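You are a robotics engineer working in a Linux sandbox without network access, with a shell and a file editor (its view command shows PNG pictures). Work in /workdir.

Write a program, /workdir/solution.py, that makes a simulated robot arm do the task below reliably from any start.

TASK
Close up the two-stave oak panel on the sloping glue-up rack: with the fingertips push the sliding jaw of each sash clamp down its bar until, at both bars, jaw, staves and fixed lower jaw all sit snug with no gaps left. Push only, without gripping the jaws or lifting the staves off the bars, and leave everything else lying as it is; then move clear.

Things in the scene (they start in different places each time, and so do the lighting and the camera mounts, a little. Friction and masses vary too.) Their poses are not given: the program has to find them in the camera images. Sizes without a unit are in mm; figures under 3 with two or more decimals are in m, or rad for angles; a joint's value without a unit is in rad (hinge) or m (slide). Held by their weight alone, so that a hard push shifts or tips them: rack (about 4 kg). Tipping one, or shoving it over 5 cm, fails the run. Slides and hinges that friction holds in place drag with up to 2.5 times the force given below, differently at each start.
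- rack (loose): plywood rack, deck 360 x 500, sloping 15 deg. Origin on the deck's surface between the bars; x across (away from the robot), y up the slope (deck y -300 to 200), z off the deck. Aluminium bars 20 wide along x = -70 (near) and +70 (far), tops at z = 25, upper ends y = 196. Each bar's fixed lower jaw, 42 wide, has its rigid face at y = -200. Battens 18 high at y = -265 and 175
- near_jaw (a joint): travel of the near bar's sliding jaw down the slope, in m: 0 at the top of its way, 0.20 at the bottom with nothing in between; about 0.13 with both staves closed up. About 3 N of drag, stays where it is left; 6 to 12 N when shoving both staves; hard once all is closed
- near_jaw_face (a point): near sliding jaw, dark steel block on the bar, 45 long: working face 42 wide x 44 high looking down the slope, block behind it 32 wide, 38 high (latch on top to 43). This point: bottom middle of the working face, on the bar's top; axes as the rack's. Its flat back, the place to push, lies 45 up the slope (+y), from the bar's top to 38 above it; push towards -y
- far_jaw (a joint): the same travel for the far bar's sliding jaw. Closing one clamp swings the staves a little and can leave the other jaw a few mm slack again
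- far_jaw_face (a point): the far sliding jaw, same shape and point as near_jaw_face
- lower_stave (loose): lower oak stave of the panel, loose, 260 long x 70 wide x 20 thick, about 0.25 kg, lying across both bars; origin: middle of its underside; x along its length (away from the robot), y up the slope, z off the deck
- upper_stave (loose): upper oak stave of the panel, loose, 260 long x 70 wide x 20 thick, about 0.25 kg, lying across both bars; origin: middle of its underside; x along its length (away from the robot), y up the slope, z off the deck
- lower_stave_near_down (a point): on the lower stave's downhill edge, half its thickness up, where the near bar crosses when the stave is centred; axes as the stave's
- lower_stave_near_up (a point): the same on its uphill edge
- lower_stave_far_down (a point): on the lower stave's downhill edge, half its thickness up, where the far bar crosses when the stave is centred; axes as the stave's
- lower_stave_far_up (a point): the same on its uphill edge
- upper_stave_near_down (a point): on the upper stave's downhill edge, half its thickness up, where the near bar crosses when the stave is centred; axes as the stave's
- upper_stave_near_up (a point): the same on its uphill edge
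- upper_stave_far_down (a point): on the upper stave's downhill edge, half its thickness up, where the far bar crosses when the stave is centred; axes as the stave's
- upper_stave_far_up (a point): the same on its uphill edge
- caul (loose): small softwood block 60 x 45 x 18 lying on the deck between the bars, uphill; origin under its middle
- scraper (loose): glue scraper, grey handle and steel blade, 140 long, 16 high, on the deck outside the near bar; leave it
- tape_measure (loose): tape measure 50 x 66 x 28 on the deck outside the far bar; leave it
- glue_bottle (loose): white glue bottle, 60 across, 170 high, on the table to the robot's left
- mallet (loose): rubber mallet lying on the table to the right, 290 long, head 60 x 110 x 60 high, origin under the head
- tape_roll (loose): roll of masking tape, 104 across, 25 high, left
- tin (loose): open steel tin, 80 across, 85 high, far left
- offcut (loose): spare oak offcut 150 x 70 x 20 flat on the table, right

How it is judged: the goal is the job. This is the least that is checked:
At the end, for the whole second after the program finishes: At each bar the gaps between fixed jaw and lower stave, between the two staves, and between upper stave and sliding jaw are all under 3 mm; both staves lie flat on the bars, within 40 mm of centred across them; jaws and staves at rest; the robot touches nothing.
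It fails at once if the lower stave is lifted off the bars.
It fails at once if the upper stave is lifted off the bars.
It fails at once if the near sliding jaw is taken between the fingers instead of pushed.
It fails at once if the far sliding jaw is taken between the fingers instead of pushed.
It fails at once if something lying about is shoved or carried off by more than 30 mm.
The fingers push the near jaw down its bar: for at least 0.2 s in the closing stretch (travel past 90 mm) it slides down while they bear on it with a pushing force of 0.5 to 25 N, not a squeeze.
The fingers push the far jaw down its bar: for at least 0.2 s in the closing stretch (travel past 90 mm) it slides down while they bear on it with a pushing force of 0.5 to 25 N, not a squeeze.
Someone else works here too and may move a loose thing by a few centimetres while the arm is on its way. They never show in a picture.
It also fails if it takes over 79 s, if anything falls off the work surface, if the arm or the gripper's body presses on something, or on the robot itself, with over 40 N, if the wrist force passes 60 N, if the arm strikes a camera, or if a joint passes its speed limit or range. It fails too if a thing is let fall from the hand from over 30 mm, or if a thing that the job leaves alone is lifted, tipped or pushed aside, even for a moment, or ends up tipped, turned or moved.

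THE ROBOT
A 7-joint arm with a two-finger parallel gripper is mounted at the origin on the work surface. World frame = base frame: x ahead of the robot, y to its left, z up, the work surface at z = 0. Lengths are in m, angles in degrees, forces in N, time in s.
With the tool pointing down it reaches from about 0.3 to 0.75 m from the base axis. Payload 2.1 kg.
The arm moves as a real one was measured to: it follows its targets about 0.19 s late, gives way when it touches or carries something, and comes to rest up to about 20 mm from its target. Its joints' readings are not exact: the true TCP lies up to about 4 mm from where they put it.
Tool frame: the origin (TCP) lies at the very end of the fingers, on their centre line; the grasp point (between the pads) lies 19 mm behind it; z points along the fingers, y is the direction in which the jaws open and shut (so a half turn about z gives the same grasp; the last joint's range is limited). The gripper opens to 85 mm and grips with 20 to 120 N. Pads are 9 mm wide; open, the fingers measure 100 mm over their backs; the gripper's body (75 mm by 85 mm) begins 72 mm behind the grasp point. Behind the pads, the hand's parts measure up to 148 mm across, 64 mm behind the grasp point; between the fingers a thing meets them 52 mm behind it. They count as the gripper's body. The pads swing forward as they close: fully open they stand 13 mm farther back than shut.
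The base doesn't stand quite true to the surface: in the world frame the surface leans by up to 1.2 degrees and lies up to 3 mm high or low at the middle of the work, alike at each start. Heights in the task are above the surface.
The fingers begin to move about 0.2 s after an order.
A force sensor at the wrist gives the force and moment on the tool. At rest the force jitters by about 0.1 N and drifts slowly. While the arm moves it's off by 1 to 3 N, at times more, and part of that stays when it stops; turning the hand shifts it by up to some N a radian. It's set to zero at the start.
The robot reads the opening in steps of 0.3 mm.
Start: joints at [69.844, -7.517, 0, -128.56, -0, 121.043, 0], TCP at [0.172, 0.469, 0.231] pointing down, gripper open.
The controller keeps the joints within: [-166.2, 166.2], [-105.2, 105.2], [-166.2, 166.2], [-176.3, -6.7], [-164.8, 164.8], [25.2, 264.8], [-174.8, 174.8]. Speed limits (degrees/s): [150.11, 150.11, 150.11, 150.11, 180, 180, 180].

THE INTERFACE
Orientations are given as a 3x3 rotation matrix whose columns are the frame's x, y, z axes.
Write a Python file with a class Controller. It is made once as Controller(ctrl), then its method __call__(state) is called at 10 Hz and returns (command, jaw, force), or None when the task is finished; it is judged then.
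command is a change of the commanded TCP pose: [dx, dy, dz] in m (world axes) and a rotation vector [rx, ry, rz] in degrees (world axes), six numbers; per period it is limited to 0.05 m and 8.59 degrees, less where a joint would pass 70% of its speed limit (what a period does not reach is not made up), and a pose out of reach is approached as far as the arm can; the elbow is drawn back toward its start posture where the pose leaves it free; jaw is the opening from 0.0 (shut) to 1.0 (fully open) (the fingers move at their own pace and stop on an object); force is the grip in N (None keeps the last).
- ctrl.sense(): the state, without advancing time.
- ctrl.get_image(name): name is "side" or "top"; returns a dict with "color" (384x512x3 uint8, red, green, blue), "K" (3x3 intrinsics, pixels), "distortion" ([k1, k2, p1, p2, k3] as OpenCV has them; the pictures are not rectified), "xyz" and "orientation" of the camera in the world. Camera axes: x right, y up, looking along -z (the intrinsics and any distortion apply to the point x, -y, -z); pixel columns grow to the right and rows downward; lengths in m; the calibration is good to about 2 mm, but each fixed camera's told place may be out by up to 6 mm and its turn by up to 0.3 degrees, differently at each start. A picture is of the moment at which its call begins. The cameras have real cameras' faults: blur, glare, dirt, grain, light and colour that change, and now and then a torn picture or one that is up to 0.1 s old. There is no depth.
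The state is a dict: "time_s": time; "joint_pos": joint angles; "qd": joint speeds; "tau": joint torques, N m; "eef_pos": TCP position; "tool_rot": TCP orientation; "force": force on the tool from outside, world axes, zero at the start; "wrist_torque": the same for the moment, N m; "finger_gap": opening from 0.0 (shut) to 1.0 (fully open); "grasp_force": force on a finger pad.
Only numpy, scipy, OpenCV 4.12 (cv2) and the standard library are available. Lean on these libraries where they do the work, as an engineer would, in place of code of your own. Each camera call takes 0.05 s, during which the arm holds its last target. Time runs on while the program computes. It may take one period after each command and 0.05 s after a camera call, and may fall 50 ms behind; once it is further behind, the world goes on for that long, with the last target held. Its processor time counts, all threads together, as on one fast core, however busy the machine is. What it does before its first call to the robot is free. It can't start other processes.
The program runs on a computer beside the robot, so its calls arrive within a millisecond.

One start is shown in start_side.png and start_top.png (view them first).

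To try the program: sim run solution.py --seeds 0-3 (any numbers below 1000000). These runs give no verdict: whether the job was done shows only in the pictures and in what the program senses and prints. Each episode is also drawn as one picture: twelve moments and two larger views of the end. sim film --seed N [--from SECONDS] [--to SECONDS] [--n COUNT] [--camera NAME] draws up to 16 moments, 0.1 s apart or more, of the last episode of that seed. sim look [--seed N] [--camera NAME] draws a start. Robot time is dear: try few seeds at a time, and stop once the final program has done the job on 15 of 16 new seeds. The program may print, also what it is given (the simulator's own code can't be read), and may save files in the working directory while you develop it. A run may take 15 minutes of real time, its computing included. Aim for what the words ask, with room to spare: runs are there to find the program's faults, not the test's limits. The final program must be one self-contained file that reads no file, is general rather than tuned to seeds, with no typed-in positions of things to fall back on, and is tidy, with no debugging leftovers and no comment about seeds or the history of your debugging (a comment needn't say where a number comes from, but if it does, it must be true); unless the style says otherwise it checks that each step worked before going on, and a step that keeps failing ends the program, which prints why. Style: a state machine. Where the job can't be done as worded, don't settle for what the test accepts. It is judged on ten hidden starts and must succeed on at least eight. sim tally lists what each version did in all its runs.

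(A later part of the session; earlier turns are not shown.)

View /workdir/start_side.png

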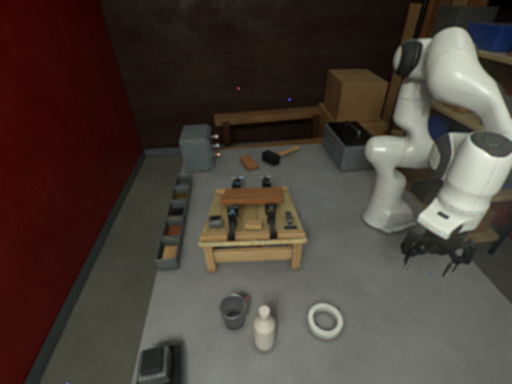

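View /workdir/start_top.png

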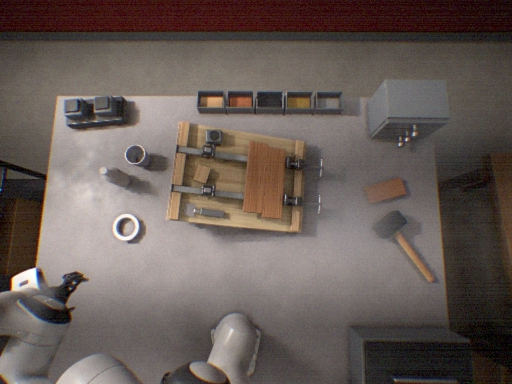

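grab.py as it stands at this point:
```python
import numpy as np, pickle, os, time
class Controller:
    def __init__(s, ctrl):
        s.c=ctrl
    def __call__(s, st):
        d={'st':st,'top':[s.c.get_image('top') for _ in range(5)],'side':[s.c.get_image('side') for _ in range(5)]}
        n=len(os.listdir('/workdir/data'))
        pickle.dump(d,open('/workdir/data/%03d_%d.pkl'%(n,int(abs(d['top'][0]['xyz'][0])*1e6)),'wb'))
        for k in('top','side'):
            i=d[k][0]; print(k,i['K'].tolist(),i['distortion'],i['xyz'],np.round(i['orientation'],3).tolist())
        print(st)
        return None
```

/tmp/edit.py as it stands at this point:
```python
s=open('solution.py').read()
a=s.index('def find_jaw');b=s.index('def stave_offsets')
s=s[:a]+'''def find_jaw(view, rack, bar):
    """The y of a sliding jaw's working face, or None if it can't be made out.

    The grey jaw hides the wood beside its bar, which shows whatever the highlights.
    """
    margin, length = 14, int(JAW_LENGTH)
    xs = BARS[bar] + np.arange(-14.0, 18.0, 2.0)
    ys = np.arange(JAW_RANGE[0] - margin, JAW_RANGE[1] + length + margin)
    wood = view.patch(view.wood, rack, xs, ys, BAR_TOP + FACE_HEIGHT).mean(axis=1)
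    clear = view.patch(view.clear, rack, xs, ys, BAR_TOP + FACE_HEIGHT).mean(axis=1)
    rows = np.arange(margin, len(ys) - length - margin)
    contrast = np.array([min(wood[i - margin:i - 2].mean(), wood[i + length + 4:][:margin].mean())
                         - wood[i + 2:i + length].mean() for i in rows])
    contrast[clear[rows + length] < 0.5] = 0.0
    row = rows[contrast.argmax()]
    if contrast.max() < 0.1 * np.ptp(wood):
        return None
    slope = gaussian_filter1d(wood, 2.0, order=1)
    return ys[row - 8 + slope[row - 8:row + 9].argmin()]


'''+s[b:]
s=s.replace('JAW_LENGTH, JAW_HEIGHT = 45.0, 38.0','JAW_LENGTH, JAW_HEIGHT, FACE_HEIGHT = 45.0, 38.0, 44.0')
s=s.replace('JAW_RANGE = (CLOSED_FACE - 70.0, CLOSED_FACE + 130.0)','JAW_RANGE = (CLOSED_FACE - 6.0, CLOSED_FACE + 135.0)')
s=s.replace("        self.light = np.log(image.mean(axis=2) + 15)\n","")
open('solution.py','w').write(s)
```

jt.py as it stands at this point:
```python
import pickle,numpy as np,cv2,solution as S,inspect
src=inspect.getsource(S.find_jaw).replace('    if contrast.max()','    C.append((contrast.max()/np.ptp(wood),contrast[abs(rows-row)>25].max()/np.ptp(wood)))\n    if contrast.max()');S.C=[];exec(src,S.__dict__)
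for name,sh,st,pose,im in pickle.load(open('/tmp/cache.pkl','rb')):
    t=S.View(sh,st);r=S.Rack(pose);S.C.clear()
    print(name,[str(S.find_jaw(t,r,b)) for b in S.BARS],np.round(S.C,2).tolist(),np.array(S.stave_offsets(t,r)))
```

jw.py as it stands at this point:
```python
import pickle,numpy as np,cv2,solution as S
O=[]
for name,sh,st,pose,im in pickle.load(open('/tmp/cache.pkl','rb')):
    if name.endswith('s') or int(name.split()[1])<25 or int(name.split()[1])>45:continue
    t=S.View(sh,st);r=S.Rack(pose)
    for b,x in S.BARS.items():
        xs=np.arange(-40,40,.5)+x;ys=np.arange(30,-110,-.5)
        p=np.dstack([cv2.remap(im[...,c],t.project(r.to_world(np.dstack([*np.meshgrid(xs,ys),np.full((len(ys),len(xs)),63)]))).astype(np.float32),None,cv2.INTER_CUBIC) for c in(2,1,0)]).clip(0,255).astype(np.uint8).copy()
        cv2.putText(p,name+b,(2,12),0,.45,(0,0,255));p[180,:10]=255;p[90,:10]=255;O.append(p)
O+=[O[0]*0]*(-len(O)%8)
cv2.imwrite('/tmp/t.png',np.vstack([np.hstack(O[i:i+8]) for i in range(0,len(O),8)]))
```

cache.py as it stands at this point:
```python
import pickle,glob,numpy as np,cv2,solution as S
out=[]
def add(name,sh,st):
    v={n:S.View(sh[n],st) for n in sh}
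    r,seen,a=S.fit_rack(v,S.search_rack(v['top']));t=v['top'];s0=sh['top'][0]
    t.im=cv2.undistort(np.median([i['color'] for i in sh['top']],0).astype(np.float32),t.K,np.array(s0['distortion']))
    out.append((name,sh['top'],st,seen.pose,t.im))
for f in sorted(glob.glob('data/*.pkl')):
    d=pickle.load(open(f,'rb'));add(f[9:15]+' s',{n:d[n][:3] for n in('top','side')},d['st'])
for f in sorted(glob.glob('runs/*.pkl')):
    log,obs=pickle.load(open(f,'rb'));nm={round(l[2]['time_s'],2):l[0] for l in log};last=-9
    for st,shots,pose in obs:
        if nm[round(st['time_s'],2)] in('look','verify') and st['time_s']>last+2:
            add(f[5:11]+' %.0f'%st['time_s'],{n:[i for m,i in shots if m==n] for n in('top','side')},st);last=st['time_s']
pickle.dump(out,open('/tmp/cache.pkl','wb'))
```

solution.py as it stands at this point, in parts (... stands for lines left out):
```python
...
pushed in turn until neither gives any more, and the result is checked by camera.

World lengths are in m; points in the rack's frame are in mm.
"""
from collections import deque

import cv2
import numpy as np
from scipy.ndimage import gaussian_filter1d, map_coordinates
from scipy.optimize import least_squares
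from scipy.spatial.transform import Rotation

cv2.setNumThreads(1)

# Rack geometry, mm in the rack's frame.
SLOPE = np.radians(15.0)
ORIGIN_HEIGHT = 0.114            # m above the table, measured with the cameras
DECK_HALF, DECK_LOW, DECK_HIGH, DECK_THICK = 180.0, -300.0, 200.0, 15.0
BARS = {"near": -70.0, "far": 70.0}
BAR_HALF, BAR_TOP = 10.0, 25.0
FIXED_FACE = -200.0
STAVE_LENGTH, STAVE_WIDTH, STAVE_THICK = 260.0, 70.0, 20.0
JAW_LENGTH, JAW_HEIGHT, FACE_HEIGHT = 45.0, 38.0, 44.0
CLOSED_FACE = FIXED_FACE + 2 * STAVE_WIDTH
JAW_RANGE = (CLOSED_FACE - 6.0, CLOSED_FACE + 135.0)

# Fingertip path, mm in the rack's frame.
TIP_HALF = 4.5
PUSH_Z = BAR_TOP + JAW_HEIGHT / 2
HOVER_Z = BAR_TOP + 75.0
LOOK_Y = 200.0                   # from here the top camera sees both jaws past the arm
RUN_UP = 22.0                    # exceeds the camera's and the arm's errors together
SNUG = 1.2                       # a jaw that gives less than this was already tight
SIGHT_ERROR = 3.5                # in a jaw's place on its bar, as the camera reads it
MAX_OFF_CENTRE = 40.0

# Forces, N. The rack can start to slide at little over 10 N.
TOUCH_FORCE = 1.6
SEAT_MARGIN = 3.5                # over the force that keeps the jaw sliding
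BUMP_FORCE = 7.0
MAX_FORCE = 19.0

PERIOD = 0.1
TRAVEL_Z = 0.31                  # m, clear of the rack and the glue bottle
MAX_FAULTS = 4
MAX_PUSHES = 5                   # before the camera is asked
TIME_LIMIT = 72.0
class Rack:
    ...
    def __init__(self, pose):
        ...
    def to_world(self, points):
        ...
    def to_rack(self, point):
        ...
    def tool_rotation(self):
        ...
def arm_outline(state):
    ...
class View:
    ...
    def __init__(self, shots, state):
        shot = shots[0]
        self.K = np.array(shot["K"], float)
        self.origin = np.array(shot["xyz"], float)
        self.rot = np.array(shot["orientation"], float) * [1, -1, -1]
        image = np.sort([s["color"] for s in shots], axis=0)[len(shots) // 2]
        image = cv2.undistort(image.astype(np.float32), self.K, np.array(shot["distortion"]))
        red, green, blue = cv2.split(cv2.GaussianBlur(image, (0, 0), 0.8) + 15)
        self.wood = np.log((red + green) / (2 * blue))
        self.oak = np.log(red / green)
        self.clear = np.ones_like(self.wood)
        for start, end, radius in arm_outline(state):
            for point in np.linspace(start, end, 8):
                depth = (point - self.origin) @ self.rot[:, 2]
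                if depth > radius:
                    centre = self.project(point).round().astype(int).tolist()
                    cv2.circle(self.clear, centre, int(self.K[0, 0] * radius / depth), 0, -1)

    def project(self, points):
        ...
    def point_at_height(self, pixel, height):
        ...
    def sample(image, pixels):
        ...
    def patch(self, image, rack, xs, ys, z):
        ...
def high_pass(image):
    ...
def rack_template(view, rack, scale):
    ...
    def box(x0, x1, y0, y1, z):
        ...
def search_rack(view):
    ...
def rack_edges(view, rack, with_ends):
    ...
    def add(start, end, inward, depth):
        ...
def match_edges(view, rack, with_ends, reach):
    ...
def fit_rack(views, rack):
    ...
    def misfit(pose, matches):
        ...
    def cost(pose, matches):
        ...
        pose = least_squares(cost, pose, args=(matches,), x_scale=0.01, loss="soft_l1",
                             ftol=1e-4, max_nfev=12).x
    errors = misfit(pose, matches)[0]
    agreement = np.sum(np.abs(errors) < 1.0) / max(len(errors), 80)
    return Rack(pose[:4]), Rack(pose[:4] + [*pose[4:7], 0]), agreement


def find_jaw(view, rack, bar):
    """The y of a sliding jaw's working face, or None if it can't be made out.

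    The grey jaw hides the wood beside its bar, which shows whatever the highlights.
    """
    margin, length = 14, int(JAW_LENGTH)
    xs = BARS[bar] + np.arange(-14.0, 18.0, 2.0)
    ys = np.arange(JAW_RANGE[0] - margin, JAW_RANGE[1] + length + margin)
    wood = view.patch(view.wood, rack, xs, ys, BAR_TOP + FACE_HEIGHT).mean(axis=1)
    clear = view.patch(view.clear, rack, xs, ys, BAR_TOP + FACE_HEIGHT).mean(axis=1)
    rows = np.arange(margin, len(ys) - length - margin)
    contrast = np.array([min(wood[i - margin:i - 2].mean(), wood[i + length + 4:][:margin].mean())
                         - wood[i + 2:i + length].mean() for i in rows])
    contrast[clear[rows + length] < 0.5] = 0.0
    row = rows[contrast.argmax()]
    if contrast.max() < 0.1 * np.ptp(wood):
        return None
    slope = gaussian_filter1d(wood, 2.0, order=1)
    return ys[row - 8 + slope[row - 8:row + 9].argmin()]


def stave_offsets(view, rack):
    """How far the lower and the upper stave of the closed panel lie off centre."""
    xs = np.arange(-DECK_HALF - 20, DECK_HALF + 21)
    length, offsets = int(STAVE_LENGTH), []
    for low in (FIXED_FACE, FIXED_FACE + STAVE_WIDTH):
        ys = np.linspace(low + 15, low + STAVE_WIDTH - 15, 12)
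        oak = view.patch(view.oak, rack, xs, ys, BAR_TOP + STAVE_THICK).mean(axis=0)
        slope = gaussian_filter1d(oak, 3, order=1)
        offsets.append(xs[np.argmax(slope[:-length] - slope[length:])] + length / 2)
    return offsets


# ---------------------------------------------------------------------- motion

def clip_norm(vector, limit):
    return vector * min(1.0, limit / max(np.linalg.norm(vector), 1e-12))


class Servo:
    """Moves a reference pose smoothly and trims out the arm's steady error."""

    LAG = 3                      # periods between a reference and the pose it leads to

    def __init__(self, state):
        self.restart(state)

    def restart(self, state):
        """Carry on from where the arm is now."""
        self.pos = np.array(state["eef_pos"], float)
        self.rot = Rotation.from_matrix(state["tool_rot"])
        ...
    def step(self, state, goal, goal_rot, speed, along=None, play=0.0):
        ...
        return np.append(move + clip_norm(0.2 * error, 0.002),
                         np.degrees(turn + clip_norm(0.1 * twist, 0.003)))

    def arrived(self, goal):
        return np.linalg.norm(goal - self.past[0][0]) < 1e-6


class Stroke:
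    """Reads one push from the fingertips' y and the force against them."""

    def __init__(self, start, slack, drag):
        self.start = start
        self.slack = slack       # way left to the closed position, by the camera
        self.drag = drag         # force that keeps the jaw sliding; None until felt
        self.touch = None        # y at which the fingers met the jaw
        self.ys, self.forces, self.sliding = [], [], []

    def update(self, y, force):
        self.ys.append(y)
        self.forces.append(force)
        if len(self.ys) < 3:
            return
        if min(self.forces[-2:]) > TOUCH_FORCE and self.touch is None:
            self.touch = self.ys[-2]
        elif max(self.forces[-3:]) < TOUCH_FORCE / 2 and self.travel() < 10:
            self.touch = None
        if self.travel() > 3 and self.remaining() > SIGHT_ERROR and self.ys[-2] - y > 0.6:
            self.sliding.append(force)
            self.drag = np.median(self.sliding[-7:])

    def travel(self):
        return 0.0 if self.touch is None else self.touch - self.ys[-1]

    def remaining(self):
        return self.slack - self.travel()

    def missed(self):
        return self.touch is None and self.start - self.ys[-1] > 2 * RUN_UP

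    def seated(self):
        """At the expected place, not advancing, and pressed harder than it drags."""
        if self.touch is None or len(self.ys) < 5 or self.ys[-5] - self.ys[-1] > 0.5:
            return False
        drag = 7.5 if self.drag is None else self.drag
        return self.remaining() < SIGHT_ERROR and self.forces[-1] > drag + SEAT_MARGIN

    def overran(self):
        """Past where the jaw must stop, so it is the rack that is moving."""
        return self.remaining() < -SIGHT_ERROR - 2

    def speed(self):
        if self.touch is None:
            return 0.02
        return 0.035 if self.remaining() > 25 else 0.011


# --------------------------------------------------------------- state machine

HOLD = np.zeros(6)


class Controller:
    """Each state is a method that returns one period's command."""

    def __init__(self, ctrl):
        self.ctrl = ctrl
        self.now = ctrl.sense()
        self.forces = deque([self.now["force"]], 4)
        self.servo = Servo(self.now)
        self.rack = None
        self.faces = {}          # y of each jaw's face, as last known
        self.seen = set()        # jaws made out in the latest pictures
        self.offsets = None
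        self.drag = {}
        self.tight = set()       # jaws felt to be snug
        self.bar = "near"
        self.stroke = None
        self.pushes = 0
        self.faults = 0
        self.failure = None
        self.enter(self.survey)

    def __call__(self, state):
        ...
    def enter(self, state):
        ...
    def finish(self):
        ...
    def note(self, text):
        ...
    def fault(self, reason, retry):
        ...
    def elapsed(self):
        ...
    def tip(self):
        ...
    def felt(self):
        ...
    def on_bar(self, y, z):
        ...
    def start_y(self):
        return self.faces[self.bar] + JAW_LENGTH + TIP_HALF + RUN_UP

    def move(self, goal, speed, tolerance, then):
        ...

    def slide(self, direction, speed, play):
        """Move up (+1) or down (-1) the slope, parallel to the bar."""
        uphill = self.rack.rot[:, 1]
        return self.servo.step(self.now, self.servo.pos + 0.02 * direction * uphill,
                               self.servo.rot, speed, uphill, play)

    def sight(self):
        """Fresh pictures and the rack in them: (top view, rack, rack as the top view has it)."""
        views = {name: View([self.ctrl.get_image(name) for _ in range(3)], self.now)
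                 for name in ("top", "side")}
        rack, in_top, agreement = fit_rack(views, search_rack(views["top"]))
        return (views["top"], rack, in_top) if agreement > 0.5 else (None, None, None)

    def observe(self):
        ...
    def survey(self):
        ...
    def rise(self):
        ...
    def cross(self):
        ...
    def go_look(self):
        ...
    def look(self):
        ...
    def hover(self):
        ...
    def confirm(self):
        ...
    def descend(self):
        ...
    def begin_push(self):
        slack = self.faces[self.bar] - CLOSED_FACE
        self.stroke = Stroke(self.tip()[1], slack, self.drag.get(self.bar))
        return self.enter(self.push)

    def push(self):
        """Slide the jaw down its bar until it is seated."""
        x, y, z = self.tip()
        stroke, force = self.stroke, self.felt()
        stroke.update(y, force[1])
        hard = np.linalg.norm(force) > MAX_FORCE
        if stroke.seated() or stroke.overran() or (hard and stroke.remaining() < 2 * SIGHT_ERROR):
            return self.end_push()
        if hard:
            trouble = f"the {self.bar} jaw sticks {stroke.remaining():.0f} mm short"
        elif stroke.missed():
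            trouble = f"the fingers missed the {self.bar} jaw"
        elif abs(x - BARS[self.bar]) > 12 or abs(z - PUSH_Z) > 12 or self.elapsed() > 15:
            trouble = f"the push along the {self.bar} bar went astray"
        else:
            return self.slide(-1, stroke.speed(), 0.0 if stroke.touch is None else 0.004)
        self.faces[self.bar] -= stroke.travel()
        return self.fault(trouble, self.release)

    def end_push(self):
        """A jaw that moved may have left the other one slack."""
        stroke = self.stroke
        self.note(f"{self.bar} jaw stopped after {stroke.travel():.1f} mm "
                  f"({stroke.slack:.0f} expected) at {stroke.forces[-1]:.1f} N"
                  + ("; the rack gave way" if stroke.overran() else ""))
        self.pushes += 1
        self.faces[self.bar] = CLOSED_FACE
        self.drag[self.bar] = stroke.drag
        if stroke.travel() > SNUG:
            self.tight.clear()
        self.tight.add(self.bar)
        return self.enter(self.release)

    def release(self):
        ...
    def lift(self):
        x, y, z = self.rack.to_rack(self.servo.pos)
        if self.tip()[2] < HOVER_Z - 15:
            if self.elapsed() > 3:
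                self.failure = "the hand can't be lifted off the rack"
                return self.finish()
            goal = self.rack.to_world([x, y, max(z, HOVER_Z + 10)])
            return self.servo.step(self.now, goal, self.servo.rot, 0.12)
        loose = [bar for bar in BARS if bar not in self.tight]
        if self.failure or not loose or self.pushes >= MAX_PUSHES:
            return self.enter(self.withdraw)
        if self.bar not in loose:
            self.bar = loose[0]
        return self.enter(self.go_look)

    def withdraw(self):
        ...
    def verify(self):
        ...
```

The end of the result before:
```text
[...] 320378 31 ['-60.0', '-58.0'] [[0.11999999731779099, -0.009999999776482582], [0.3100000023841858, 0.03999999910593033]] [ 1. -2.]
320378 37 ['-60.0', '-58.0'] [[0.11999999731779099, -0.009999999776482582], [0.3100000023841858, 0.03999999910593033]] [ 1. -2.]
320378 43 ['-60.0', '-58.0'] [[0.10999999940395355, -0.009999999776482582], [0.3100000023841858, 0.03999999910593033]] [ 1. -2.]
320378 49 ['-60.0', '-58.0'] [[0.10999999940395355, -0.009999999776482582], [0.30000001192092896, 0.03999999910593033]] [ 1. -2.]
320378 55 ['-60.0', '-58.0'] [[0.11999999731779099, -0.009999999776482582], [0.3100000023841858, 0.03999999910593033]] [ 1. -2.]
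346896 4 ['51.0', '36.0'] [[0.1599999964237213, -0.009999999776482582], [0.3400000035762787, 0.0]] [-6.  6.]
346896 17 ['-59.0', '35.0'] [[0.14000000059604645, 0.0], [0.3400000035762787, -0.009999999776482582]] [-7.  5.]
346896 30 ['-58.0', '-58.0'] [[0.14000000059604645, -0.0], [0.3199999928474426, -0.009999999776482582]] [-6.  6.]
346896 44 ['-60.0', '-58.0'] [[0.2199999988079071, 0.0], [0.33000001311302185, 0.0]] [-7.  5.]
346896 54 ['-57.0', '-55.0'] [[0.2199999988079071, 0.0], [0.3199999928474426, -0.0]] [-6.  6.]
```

```bash
cd /workdir; sed -i "/print(/d; /for k in('top'/d" grab.py; sim run grab.py --seeds 12-39 | grep -c ran; cat > /tmp/edit.py <<'E'
s=open('solution.py').read()
a=s.index('def find_jaw');b=s.index('# ---------------------------------------------------------------------- motion')
s=s[:a]+'''def find_jaw(view, rack, bar):
    """The y of a sliding jaw's working face, or None if it can't be made out.

    Two cues are added, since highlights spoil one and haze the other: the jaw is
    a dark frame around a bright latch, and it hides the wood's colour beside the bar.
    """
    margin, length = 14, int(JAW_LENGTH)
    xs = np.arange(-20.0, 21.0, 2.0)
    ys = np.arange(JAW_RANGE[0] - margin, JAW_RANGE[1] + length + margin)
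    light, wood, clear = (view.patch(image, rack, xs + BARS[bar], ys, BAR_TOP + JAW_HEIGHT)
                          for image in (view.light, view.wood, view.clear))
    x, y = np.meshgrid(xs, np.arange(-margin, length + margin))
    block = (y >= 0) & (y <= length) & ((abs(x) <= 16) | (y <= 8))
    latch = (abs(x) <= 7) & (y >= 14) & (y <= 38)
    template = cv2.GaussianBlur(np.float32(~block | latch), (0, 0), 1.0, sigmaY=2.0)
    shape = cv2.matchTemplate(light, template, cv2.TM_CCOEFF_NORMED)[:, 0]
    wood = wood[:, abs(xs) <= 16].mean(axis=1)
    spans = sliding_window_view(wood / np.ptp(wood), len(template))
    greyness = (np.minimum(spans[:, :margin].mean(axis=1), spans[:, -margin:].mean(axis=1))
                - spans[:, margin + 3:-margin].mean(axis=1))
    scores = (greyness + 0.15 * shape) * (clear.mean(axis=1)[margin + length:][:len(shape)] > 0.5)
    return ys[scores.argmax() + margin] if scores.max() > 0.06 else None


def panel_gap(view, rack, bar):
    """How far the upper stave's uphill edge lies from closed, beside the given bar."""
    xs = BARS[bar] + np.r_[-50:-27:3, 27:46:3]
    ys = np.arange(CLOSED_FACE - 20, CLOSED_FACE + 75, 0.5)
    oak = view.patch(view.oak, rack, xs, ys, BAR_TOP).mean(axis=1)
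    return ys[gaussian_filter1d(oak, 6, order=1).argmin()] - CLOSED_FACE


def stave_offsets(view, rack):
    """How far the lower and the upper stave of the closed panel lie off centre."""
    xs = np.arange(-DECK_HALF - 20, DECK_HALF + 21)
    length, offsets = int(STAVE_LENGTH), []
    for low in (FIXED_FACE, FIXED_FACE + STAVE_WIDTH):
        ys = np.linspace(low + 15, low + STAVE_WIDTH - 15, 12)
        oak = view.patch(view.oak, rack, xs, ys, BAR_TOP + STAVE_THICK).mean(axis=0)
        slope = gaussian_filter1d(oak, 3, order=1)
        ends = np.minimum(slope[:-length], -slope[length:])
        offsets.append(xs[ends.argmax()] + length / 2)
    return offsets


'''+s[b:]
s=s.replace('JAW_LENGTH, JAW_HEIGHT, FACE_HEIGHT = 45.0, 38.0, 44.0','JAW_LENGTH, JAW_HEIGHT = 45.0, 38.0')
s=s.replace("        red, green, blue = cv2.split","        self.light = np.log(image.mean(axis=2) + 15)\n        red, green, blue = cv2.split")
s=s.replace("import numpy as np\n","import numpy as np\nfrom numpy.lib.stride_tricks import sliding_window_view\n")
open('solution.py','w').write(s)
E
python3 /tmp/edit.py; sed -i 's/out.append((name,/out.append((name+" a%.2f"%a,/' cache.py; python3 cache.py; cat > jt.py <<'E'
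import pickle,numpy as np,cv2,solution as S,inspect
src=inspect.getsource(S.find_jaw).replace('    return ys[','    C.append("%.2f/%.2f"%(scores.max(),scores[abs(np.arange(len(scores))-scores.argmax())>20].max()))\n    return ys[');S.C=[];exec(src,S.__dict__)
O=[]
for name,sh,st,pose,im in pickle.load(open('/tmp/cache.pkl','rb')):
    t=S.View(sh,st);r=S.Rack(pose);S.C.clear();J=[S.find_jaw(t,r,b) for b in S.BARS]
    print(name,pose.round(3),*J,*S.C,'gap',*[S.panel_gap(t,r,b) for b in S.BARS],np.array(S.stave_offsets(t,r)))
    if ' s' in name:
        xs=np.arange(-200,200,2.);ys=np.arange(220,-320,-2.)
        p=np.dstack([t.patch(im[...,c],r,xs,ys,63) for c in(2,1,0)]).clip(0,255).astype(np.uint8).copy();cv2.putText(p,name,(2,10),0,.4,(0,0,255))
        for j,x in zip(J,(65,135)):
            if j is not None:p[int((220-j)/2),x-16:x+16]=(0,255,0)
        O.append(p)
cv2.imwrite('/tmp/t.png',np.vstack([np.hstack(O[i:i+10]) for i in range(0,40,10)]))
E
python3 jt.py
```

View /tmp/t.png

```text
28
320378 s a0.88 [ 0.566 -0.073  0.117 -0.294] 52.0 29.0 0.11/0.01 0.28/-0.02 gap -3.0 -0.5 [ 6. -1.]
319815 s a0.80 [0.553 0.058 0.116 0.261] 32.0 47.0 0.17/0.01 0.34/-0.03 gap -1.5 0.5 [-5. -2.]
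346896 s a0.80 [ 0.534 -0.08   0.11   0.043] 54.0 38.0 0.20/-0.00 0.34/-0.02 gap 1.0 -6.5 [-7.  5.]
317628 s a0.89 [ 0.545 -0.066  0.126 -0.249] 37.0 54.0 0.24/0.02 0.32/0.01 gap -0.5 -3.0 [ 1. -6.]
315472 s a0.87 [ 0.561 -0.059  0.106 -0.076] 33.0 28.0 0.21/-0.01 0.34/0.02 gap 0.5 4.5 [12.  7.]
335161 s a0.85 [ 0.576 -0.028  0.112 -0.256] 56.0 66.0 0.26/0.03 0.39/-0.01 gap 0.5 -2.0 [0. 4.]
306054 s a0.91 [ 0.564  0.039  0.115 -0.161] 43.0 39.0 0.22/0.00 0.31/-0.01 gap -3.0 -2.0 [-6.  5.]
323563 s a0.84 [ 0.573  0.024  0.113 -0.134] 36.0 50.0 0.33/-0.03 0.35/-0.02 gap 2.0 2.0 [-11. -11.]
319995 s a0.79 [0.548 0.055 0.114 0.169] 56.0 51.0 0.34/-0.00 0.38/0.01 gap 3.0 -1.0 [ 4. -8.]
334482 s a0.61 [ 0.584 -0.068  0.11   0.168] 28.0 36.0 0.20/0.00 0.24/-0.02 gap 1.5 -3.0 [  0. -14.]
333006 s a0.83 [ 0.531 -0.034  0.112 -0.288] 29.0 40.0 0.27/0.02 0.31/-0.02 gap -2.5 -3.0 [-5.  9.]
316075 s a0.88 [ 0.58  -0.081  0.114 -0.211] 48.0 51.0 0.27/0.01 0.32/-0.00 gap -3.0 -2.5 [-1. -5.]
349386 s a0.80 [ 0.567  0.026  0.115 -0.277] 45.0 59.0 0.24/0.01 0.36/-0.02 gap 0.0 -1.0 [ 1. -1.]
343771 s a0.84 [ 0.581  0.036  0.117 -0.15 ] 70.0 47.0 0.33/-0.02 0.39/-0.03 gap 0.0 0.0 [-9.  8.]
328270 s a0.80 [ 0.542  0.053  0.112 -0.195] 30.0 40.0 0.19/0.02 0.32/-0.04 gap 1.0 -0.5 [-4.  7.]
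348996 s a0.76 [ 0.576 -0.051  0.112  0.218] 42.0 64.0 0.18/-0.00 0.35/-0.04 gap 2.0 2.5 [ 3. -2.]
308459 s a0.74 [ 0.557 -0.05   0.113 -0.095] 44.0 75.0 0.24/-0.01 0.33/-0.04 gap 2.5 2.5 [ 3. -9.]
350603 s a0.63 [ 0.551  0.009  0.113 -0.257] 39.0 41.0 0.18/0.01 0.31/0.02 gap -5.5 -5.5 [ 8. -1.]
323952 s a0.86 [ 0.57  -0.088  0.114 -0.08 ] 75.0 59.0 0.28/0.01 0.34/-0.03 gap 1.5 0.5 [-6.  2.]
340787 s a0.93 [ 0.557  0.05   0.12  -0.264] 48.0 73.0 0.20/0.03 0.28/0.01 gap -0.5 0.0 [-5. -7.]
318791 s a0.81 [ 0.544 -0.039  0.123  0.014] 55.0 43.0 0.30/-0.01 0.41/-0.01 gap 21.5 17.0 [-4.  2.]
314815 s a0.85 [ 0.546 -0.085  0.126  0.096] 37.0 23.0 0.25/-0.01 0.32/-0.01 gap 0.0 -0.5 [ -4. -12.]
326195 s a0.87 [ 0.565 -0.01   0.121 -0.238] 34.0 38.0 0.17/0.04 0.28/0.01 gap 0.5 0.0 [2. 1.]
345933 s a0.83 [ 0.579 -0.006  0.123 -0.247] 44.0 54.0 0.24/0.04 0.29/-0.01 gap -0.5 -0.5 [3. 7.]
313797 s a0.84 [ 0.543 -0.04   0.12   0.002] 49.0 63.0 0.20/0.02 0.32/0.01 gap -1.0 -3.0 [-1.  3.]
342662 s a0.79 [ 0.549 -0.073  0.113  0.122] 59.0 59.0 0.23/0.00 0.36/-0.01 gap 1.0 1.0 [ 5. -2.]
315300 s a0.81 [ 0.534 -0.12   0.104 -0.083] 57.0 32.0 0.21/0.00 0.32/-0.06 gap -0.5 -3.5 [-8. -8.]
317238 s a0.81 [ 0.568 -0.068  0.118 -0.107] 60.0 37.0 0.25/0.01 0.33/0.01 gap 4.5 5.0 [ 8. -3.]
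343419 s a0.83 [ 0.532 -0.032  0.115 -0.139] 31.0 49.0 0.26/0.05 0.29/0.02 gap 3.5 2.5 [ -9. -10.]
334776 s a0.80 [ 0.536 -0.046  0.116  0.054] 59.0 68.0 0.18/0.01 0.30/-0.03 gap 5.0 8.0 [ 4. -4.]
309695 s a0.93 [ 0.571  0.044  0.124 -0.283] 62.0 30.0 0.23/0.02 0.28/-0.01 gap -3.0 -1.5 [-7.  0.]
311920 s a0.76 [ 0.583 -0.111  0.117 -0.024] 28.0 71.0 0.26/-0.04 0.37/0.01 gap 1.5 -4.5 [2. 8.]
334284 s a0.87 [ 0.541 -0.009  0.11  -0.107] 27.0 60.0 0.26/0.06 0.32/0.01 gap -1.0 -0.5 [5. 5.]
338245 s a0.89 [ 0.551 -0.017  0.127 -0.149] 45.0 40.0 0.20/0.03 0.22/0.01 gap 0.0 -1.0 [-1. -7.]
315101 s a0.78 [0.527 0.029 0.118 0.088] 59.0 49.0 0.14/0.02 0.27/0.02 gap 2.5 0.5 [1. 0.]
334786 s a0.83 [ 0.547 -0.036  0.124  0.264] 44.0 67.0 0.21/0.00 0.36/-0.04 gap 2.0 3.0 [-10.   4.]
336013 s a0.78 [ 0.536 -0.052  0.115 -0.064] 28.0 48.0 0.24/-0.02 0.33/-0.02 gap 0.0 0.5 [ 4. -5.]
349351 s a0.78 [ 0.572 -0.001  0.117  0.125] 73.0 57.0 0.26/-0.00 0.31/-0.01 gap 3.0 2.5 [-4. -9.]
323244 s a0.85 [ 0.559 -0.024  0.116 -0.123] 35.0 27.0 0.11/0.05 0.27/-0.06 gap 22.5 21.5 [3. 7.]
318009 s a0.78 [ 0.557 -0.072  0.121  0.078] 61.0 53.0 0.21/0.02 0.34/-0.04 gap 0.5 2.0 [ 7. -4.]
317628 4 a0.88 [ 0.545 -0.067  0.123 -0.247] 38.0 55.0 0.22/0.03 0.31/0.00 gap 0.5 -3.5 [ 1. -7.]
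317628 18 a0.83 [ 0.543 -0.073  0.126 -0.233] -53.0 55.0 0.18/-0.00 0.31/0.05 gap -1.5 -3.0 [-2. -8.]
317628 32 a0.93 [ 0.544 -0.074  0.122 -0.233] -54.0 -55.0 0.20/0.01 0.24/-0.01 gap 0.0 -3.0 [-2. -8.]
317628 42 a0.92 [ 0.544 -0.073  0.123 -0.235] -52.0 -54.0 0.22/-0.00 0.27/-0.03 gap -0.5 -3.5 [-2. -8.]
319815 4 a0.77 [0.553 0.058 0.117 0.263] 31.0 47.0 0.21/0.01 0.36/-0.03 gap -2.0 0.0 [-5. -2.]
319815 16 a0.85 [0.552 0.059 0.12  0.265] -60.0 46.0 0.25/-0.04 0.33/-0.03 gap -3.5 -1.5 [-5. -2.]
319815 31 a0.85 [0.553 0.058 0.116 0.264] -59.0 -56.0 0.24/-0.02 0.29/-0.05 gap -1.5 0.5 [-5. -2.]
319815 41 a0.83 [0.553 0.058 0.115 0.261] -59.0 -56.0 0.23/-0.02 0.28/-0.05 gap -1.5 1.0 [-5. -2.]
320378 4 a0.86 [ 0.566 -0.072  0.117 -0.294] 51.0 28.0 0.11/0.01 0.28/-0.05 gap -4.0 -0.5 [ 3. -3.]
320378 18 a0.86 [ 0.566 -0.071  0.121 -0.293] -61.0 27.0 0.11/-0.00 0.27/-0.03 gap -5.0 -2.5 [ 3. -3.]
320378 31 a0.91 [ 0.566 -0.072  0.118 -0.293] -60.0 -58.0 0.13/-0.01 0.32/0.02 gap -4.0 -1.0 [ 3. -3.]
320378 37 a0.93 [ 0.566 -0.072  0.118 -0.293] -59.0 -58.0 0.12/-0.01 0.33/0.02 gap -3.5 -1.0 [ 3. -3.]
320378 43 a0.92 [ 0.566 -0.072  0.118 -0.293] -60.0 -58.0 0.12/-0.01 0.33/0.02 gap -4.0 -1.5 [ 2. -3.]
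320378 49 a0.93 [ 0.566 -0.072  0.118 -0.293] -59.0 -58.0 0.12/-0.01 0.32/0.02 gap -4.0 -1.0 [ 2. -3.]
320378 55 a0.92 [ 0.566 -0.072  0.118 -0.293] -59.0 -58.0 0.13/-0.01 0.33/0.02 gap -4.0 -1.5 [ 3. -3.]
346896 4 a0.84 [ 0.533 -0.078  0.114  0.042] 53.0 36.0 0.20/-0.02 0.36/-0.03 gap -2.0 -7.5 [-6.  4.]
346896 17 a0.85 [ 0.533 -0.077  0.117  0.045] -53.0 34.0 0.18/-0.00 0.36/-0.04 gap -11.5 -8.5 [-8.  4.]
346896 30 a0.92 [ 0.534 -0.079  0.113  0.041] -53.0 -51.0 0.18/-0.01 0.29/-0.03 gap -1.5 -9.0 [-6.  5.]
346896 44 a0.86 [ 0.536 -0.093  0.116  0.064] -53.0 -52.0 0.25/-0.01 0.29/-0.03 gap -9.5 -9.0 [-8.  4.]
346896 54 a0.90 [ 0.537 -0.096  0.113  0.062] -50.0 -49.0 0.26/-0.01 0.28/-0.04 gap -7.0 -7.5 [-7.  5.]
```

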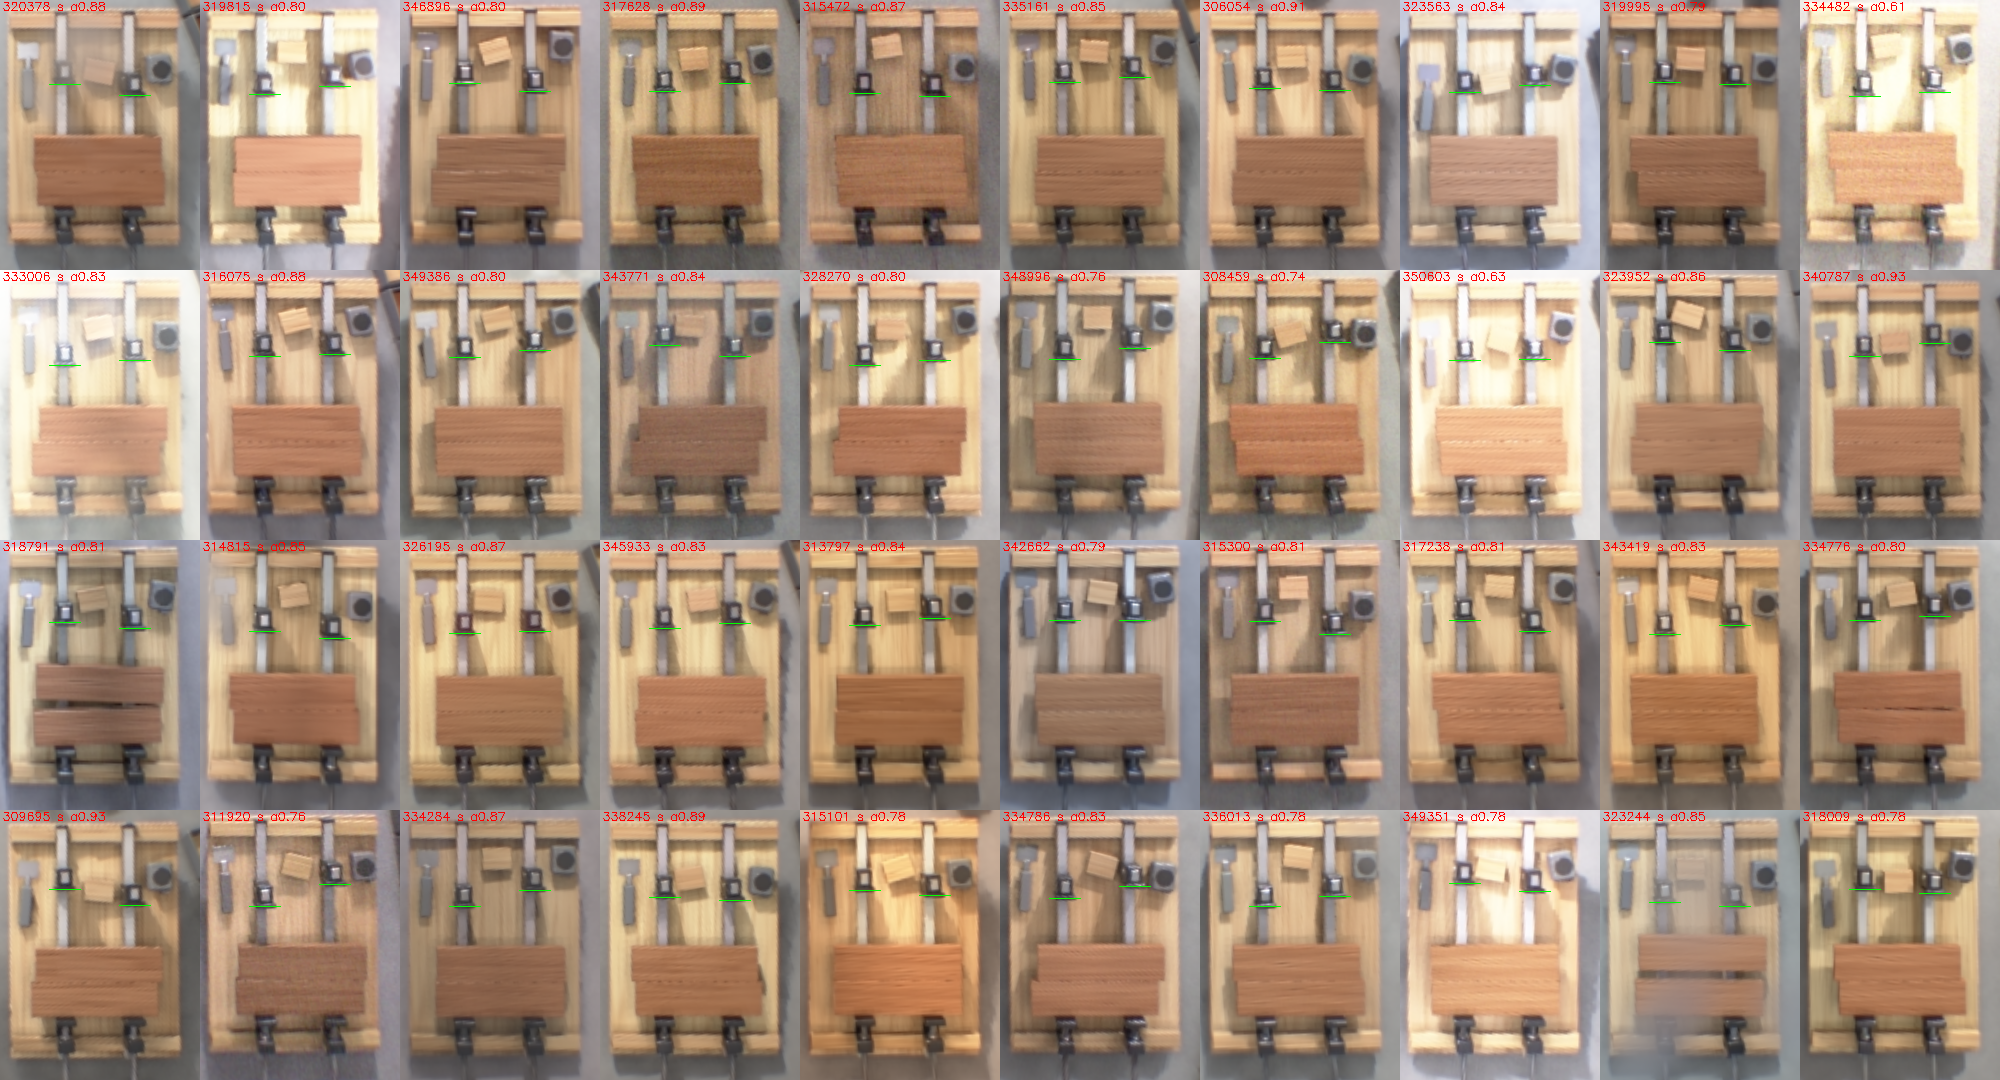

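```bash
cd /workdir; cat > /tmp/edit.py <<'E'
s=open('solution.py').read()
def rep(a,b):
    global s
    assert s.count(a)==1,a
    s=s.replace(a,b)
a=s.index('def panel_gap');b=s.index('def stave_offsets');s=s[:a]+s[b:]
rep('''    return ys[scores.argmax() + margin] if scores.max() > 0.06 else None
''','''    if scores.max() < 0.06:
        return None
    ys = ys[scores.argmax() + margin] + np.arange(-20.0, 16.0, 0.5)
    wood = view.patch(view.wood, rack, xs[3:-2] + BARS[bar], ys, BAR_TOP + FACE_HEIGHT)
    return ys[gaussian_filter1d(wood.mean(axis=1), 4, order=1).argmin()] - COLOUR_BLEED
''')
rep('JAW_LENGTH, JAW_HEIGHT = 45.0, 38.0','JAW_LENGTH, JAW_HEIGHT, FACE_HEIGHT = 45.0, 38.0, 44.0')
rep('CLOSED_FACE + 135.0)\n','CLOSED_FACE + 140.0)\nCOLOUR_BLEED = 3.0               # the wood\'s colour blurs this far into a dark jaw\n')
rep('SIGHT_ERROR = 3.5 ','SIGHT_ERROR = 4.5 ')
rep('SEAT_MARGIN = 3.5                # over the force that keeps the jaw sliding\n','''SEAT_MARGIN = 4.0                # over the force that keeps the jaw sliding
SHOVE_MARGIN = 9.5               # the same, enough to shift both staves as well
MOST_DRAG = 7.5
LEAN = 0.45                      # share of the push with which the rack is held down
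''')
rep('# Forces, N. The rack can start to slide at little over 10 N.','# Forces, N. The rack can start to slide at about 10 N.')
a=s.index('class Stroke');b=s.index('# --------------------------------------------------------------- state machine')
s=s[:a]+'''class Stroke:
    """Reads one push from the fingertips' y and the force against them."""

    def __init__(self, slack, drag):
        self.slack = slack       # way left to the closed position, by the camera
        self.drag = drag         # force that keeps the jaw sliding
        self.touch = None        # y at which the fingers met the jaw
        self.limit = slack + SIGHT_ERROR + 2
        self.ys, self.forces, self.sliding = [], [], []

    def update(self, y, force):
        self.ys.append(y)
        self.forces.append(force)
        if len(self.ys) < 3:
            return
        if self.touch is None and min(self.forces[-2:]) > TOUCH_FORCE:
            self.touch = self.ys[-2]
        elif max(self.forces[-3:]) < TOUCH_FORCE / 2 and self.travel() < 10:
            self.touch = None
        if self.travel() > 3 and self.remaining() > 2 * SIGHT_ERROR and self.ys[-2] - y > 0.6:
            self.sliding.append(force)
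            self.drag = np.median(self.sliding[-9:])
        if self.stalled(SEAT_MARGIN / 2):
            self.limit = min(self.limit, max(self.slack, self.travel()) + 2)

    def travel(self):
        return 0.0 if self.touch is None else self.touch - self.ys[-1]

    def remaining(self):
        return self.slack - self.travel()

    def stalled(self, margin):
        """Not advancing, though pressed harder than it drags by the margin."""
        return (self.touch is not None and len(self.ys) >= 4
                and self.ys[-4] - self.ys[-1] < 0.4 and self.forces[-1] > self.drag + margin)

    def seated(self):
        """Where the camera leaves doubt, the stop has to bear more."""
        return (self.remaining() < SIGHT_ERROR and self.stalled(SEAT_MARGIN)
                or self.remaining() < 2.5 * SIGHT_ERROR and self.stalled(SHOVE_MARGIN))

    def overran(self):
        """Past where the jaw must stop, so the rack may be what is moving."""
        return self.travel() > self.limit

    def missed(self):
        return self.touch is None and self.ys[0] - self.ys[-1] > 2 * RUN_UP

    def speed(self):
        if self.touch is None:
            return 0.02
        return 0.035 if self.remaining() > 25 else 0.011


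'''+s[b:]
rep('Stroke(self.tip()[1], slack, self.drag.get(self.bar))','Stroke(slack, self.drag[self.bar])')
rep('self.drag = {}','self.drag = dict.fromkeys(BARS, MOST_DRAG)')
a=s.index('        hard = np.linalg');b=s.index('        elif stroke.missed()')
s=s[:a]+'''        if stroke.seated() or stroke.overran():
            return self.end_push()
        if np.linalg.norm(force) > MAX_FORCE:
            trouble = f"the {self.bar} jaw sticks {stroke.remaining():.0f} mm short"
'''+s[b:]
rep('''        else:
            return self.slide(-1, stroke.speed(), 0.0 if stroke.touch is None else 0.004)
''','''        elif stroke.touch is None:
            return self.slide(-1, stroke.speed(), 0.0)
        else:
            return self.slide(-1, stroke.speed(), 0.004) + self.lean(force)
''')
rep('''    def sight(self):''','''    def lean(self, force):
        """A correction that yields sideways and keeps the fingers bearing down on the jaw."""
        excess = np.array([force[0], 0.0, force[2] - LEAN * force[1]])
        return np.append(self.rack.rot @ clip_norm(0.0003 * excess, 0.001), np.zeros(3))

    def sight(self):''')
rep('''        self.tight.add(self.bar)
''','''        if not stroke.overran():
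            self.tight.add(self.bar)
''')
rep('''        if self.bar not in loose:
            self.bar = loose[0]
''','''        if self.stroke_done:
            self.bar = next((bar for bar in loose if bar != self.bar), self.bar)
            self.stroke_done = False
''')
rep('''        self.pushes += 1
''','''        self.pushes += 1
        self.stroke_done = True
''')
rep('''        self.stroke = None
''','''        self.stroke = None
        self.stroke_done = False
''')
rep('return self.faces[self.bar] + JAW_LENGTH','return max(self.faces[self.bar], CLOSED_FACE) + JAW_LENGTH')
rep('slack = self.faces[self.bar] - CLOSED_FACE','slack = max(self.faces[self.bar] - CLOSED_FACE, 0.0)')
rep('MAX_FORCE = 19.0','MAX_FORCE = 22.0')
rep('"; the rack gave way"','"; it may have been the rack that gave"')
open('solution.py','w').write(s)
E
python3 /tmp/edit.py; cat > jt2.py <<'E'
import pickle,numpy as np,solution as S
for name,sh,st,pose,im in pickle.load(open('/tmp/cache.pkl','rb')):
    t=S.View(sh,st);r=S.Rack(pose);print(name[:9],*[S.find_jaw(t,r,b) for b in S.BARS],end=' | ')
E
python3 jt2.py; ls data | grep -E "318791|323244|334776"; cat solution.py devtail.py > dev.py; for s in 0-0 2-3; do sim run dev.py --seeds $s | grep -v "confirm\|drawn"; done
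```

```text
320378 s  50.5 27.0 | 319815 s  32.0 48.5 | 346896 s  49.5 35.0 | 317628 s  36.5 55.5 | 315472 s  33.0 29.5 | 335161 s  53.5 65.0 | 306054 s  41.5 37.5 | 323563 s  34.0 46.5 | 319995 s  52.5 49.0 | 334482 s  30.5 39.0 | 333006 s  25.5 38.0 | 316075 s  48.0 50.0 | 349386 s  44.0 56.0 | 343771 s  66.0 43.5 | 328270 s  30.0 38.5 | 348996 s  41.5 60.0 | 308459 s  43.0 74.0 | 350603 s  38.5 38.5 | 323952 s  72.5 58.5 | 340787 s  46.0 70.0 | 318791 s  48.5 40.0 | 314815 s  36.0 22.0 | 326195 s  32.5 37.5 | 345933 s  42.0 52.5 | 313797 s  47.5 61.5 | 342662 s  54.5 56.0 | 315300 s  51.5 28.5 | 317238 s  60.0 35.5 | 343419 s  31.5 48.0 | 334776 s  58.5 64.0 | 309695 s  62.5 29.5 | 311920 s  25.0 70.0 | 334284 s  24.0 58.0 | 338245 s  44.0 39.5 | 315101 s  60.0 49.0 | 334786 s  42.0 63.0 | 336013 s  24.5 45.0 | 349351 s  74.0 57.0 | 323244 s  33.5 25.5 | 318009 s  59.0 50.0 | 317628 4  38.0 56.5 | 317628 18 -60.0 55.0 | 317628 32 -60.5 -59.5 | 317628 42 -60.0 -60.0 | 319815 4  31.5 48.0 | 319815 16 -62.0 46.0 | 319815 31 -60.0 -59.5 | 319815 41 -60.0 -59.0 | 320378 4  49.0 26.5 | 320378 18 -64.0 24.5 | 320378 31 -63.0 -61.0 | 320378 37 -63.0 -61.0 | 320378 43 -63.0 -61.0 | 320378 49 -63.0 -61.0 | 320378 55 -63.0 -61.0 | 346896 4  48.0 33.5 | 346896 17 -62.0 32.0 | 346896 30 -61.0 -61.0 | 346896 44 -63.0 -61.0 | 346896 54 -60.0 -58.5 | 020_318791.pkl
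029_334776.pkl
038_323244.pkl
seed 0: ran (42.3 s, 0.1 s of it while the program computed)
  peaks (forces smoothed over 0.04 s; joint_speed as a share of its limit): {'wrist_N': 9.74, 'joint_speed': 0.36}
  printed:
      obs 0.0 survey [ 0.5651 -0.0718  0.1139 -0.294 ] ['50.5', '27.0']
      obs 4.2 look [ 0.5653 -0.0711  0.114  -0.2937] ['49.0', '26.5']
      touch-exp -1.5 drag 4.7 [-0.7  9.1  3. ] [-68.1 -13.8  41.8]
    14.2 s: near jaw stopped after 110.8 mm (109 expected) at 9.1 N
      obs 17.6 look [ 0.565  -0.0713  0.1179 -0.2945] ['-64.0', '25.0']
      touch-exp -3.2 drag 2.9 [-0.2  7.   1.8] [ 71.8 -14.6  42.8]
    27.2 s: far jaw stopped after 85.9 mm (85 expected) at 7.0 N
      obs 30.6 look [ 0.5651 -0.0709  0.1139 -0.2931] ['-63.0', '-61.0']
      touch-exp -3.1 drag 4.7 [-0.8  8.8  2.7] [-69.2 -13.8  43.5]
    37.0 s: near jaw stopped after 0.2 mm (0 expected) at 8.8 N
      obs 40.5 verify [ 0.565  -0.0715  0.1138 -0.2928] ['-62.0', '-60.5']
    40.5 s: jaws -2 and -0 mm from closed, staves 3 and -3 mm off centre
    Done: both clamps are snug.
      key 320378
1 run
seed 2: ran (43.9 s, 0.1 s of it while the program computed)
  peaks (forces smoothed over 0.04 s; joint_speed as a share of its limit): {'wrist_N': 11.51, 'joint_speed': 0.33}
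  printed:
      obs 0.0 survey [ 0.5458 -0.0658  0.117  -0.2494] ['36.5', '55.5']
      obs 4.1 look [ 0.5457 -0.0667  0.1167 -0.2482] ['37.5', '57.0']
      touch-exp -5.2 drag 6.1 [-0.3 10.5  3.2] [-68.6 -14.1  42.2]
    14.2 s: near jaw stopped after 95.9 mm (98 expected) at 10.5 N
      obs 17.7 look [ 0.5456 -0.0654  0.1181 -0.2459] ['-61.0', '55.0']
      touch-exp -6.7 drag 4.4 [-0.1  9.   2.4] [ 70.5 -15.9  44.1]
    28.4 s: far jaw stopped after 113.7 mm (115 expected) at 9.0 N
      obs 31.9 look [ 0.5457 -0.0665  0.1161 -0.2451] ['-59.5', '-59.5']
      touch-exp -3.6 drag 6.1 [-1.5 10.2  3.8] [-69.9 -13.9  44.1]
    38.5 s: near jaw stopped after 0.3 mm (0 expected) at 10.2 N
      obs 42.2 verify [ 0.5453 -0.0669  0.1162 -0.2451] ['-58.5', '-59.0']
    42.2 s: jaws 2 and 1 mm from closed, staves -2 and -8 mm off centre
    Done: both clamps are snug.
      key 317628
seed 3: ran (42.25 s, 0.05 s of it while the program computed)
  peaks (forces smoothed over 0.04 s; joint_speed as a share of its limit): {'wrist_N': 9.92, 'joint_speed': 0.38}
  printed:
      obs 0.0 survey [ 0.5345 -0.0803  0.1131  0.0421] ['49.5', '35.0']
      obs 4.0 look [ 0.534  -0.0787  0.1142  0.0418] ['48.0', '33.5']
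      touch-exp -1.3 drag 5.0 [-1.   9.4  3.4] [-69.2 -12.8  44.7]
    13.9 s: near jaw stopped after 108.9 mm (108 expected) at 9.4 N
      obs 17.4 look [ 0.5341 -0.0771  0.115   0.0449] ['-62.0', '32.0']
      touch-exp -3.2 drag 3.5 [-1.5  7.7  2.5] [ 69.3 -14.1  45.1]
    26.9 s: far jaw stopped after 92.5 mm (92 expected) at 7.7 N
      obs 30.4 look [ 0.5345 -0.0789  0.1139  0.0407] ['-61.0', '-61.0']
      touch-exp -1.8 drag 5.0 [-1.1  9.4  2.2] [-71.7 -12.5  42.9]
    37.0 s: near jaw stopped after 0.2 mm (0 expected) at 9.4 N
      obs 40.5 verify [ 0.5347 -0.0804  0.1131  0.0416] ['-59.5', '-59.5']
    40.5 s: jaws 0 and 0 mm from closed, staves -6 and 5 mm off centre
    Done: both clamps are snug.
      key 346896
2 run
```

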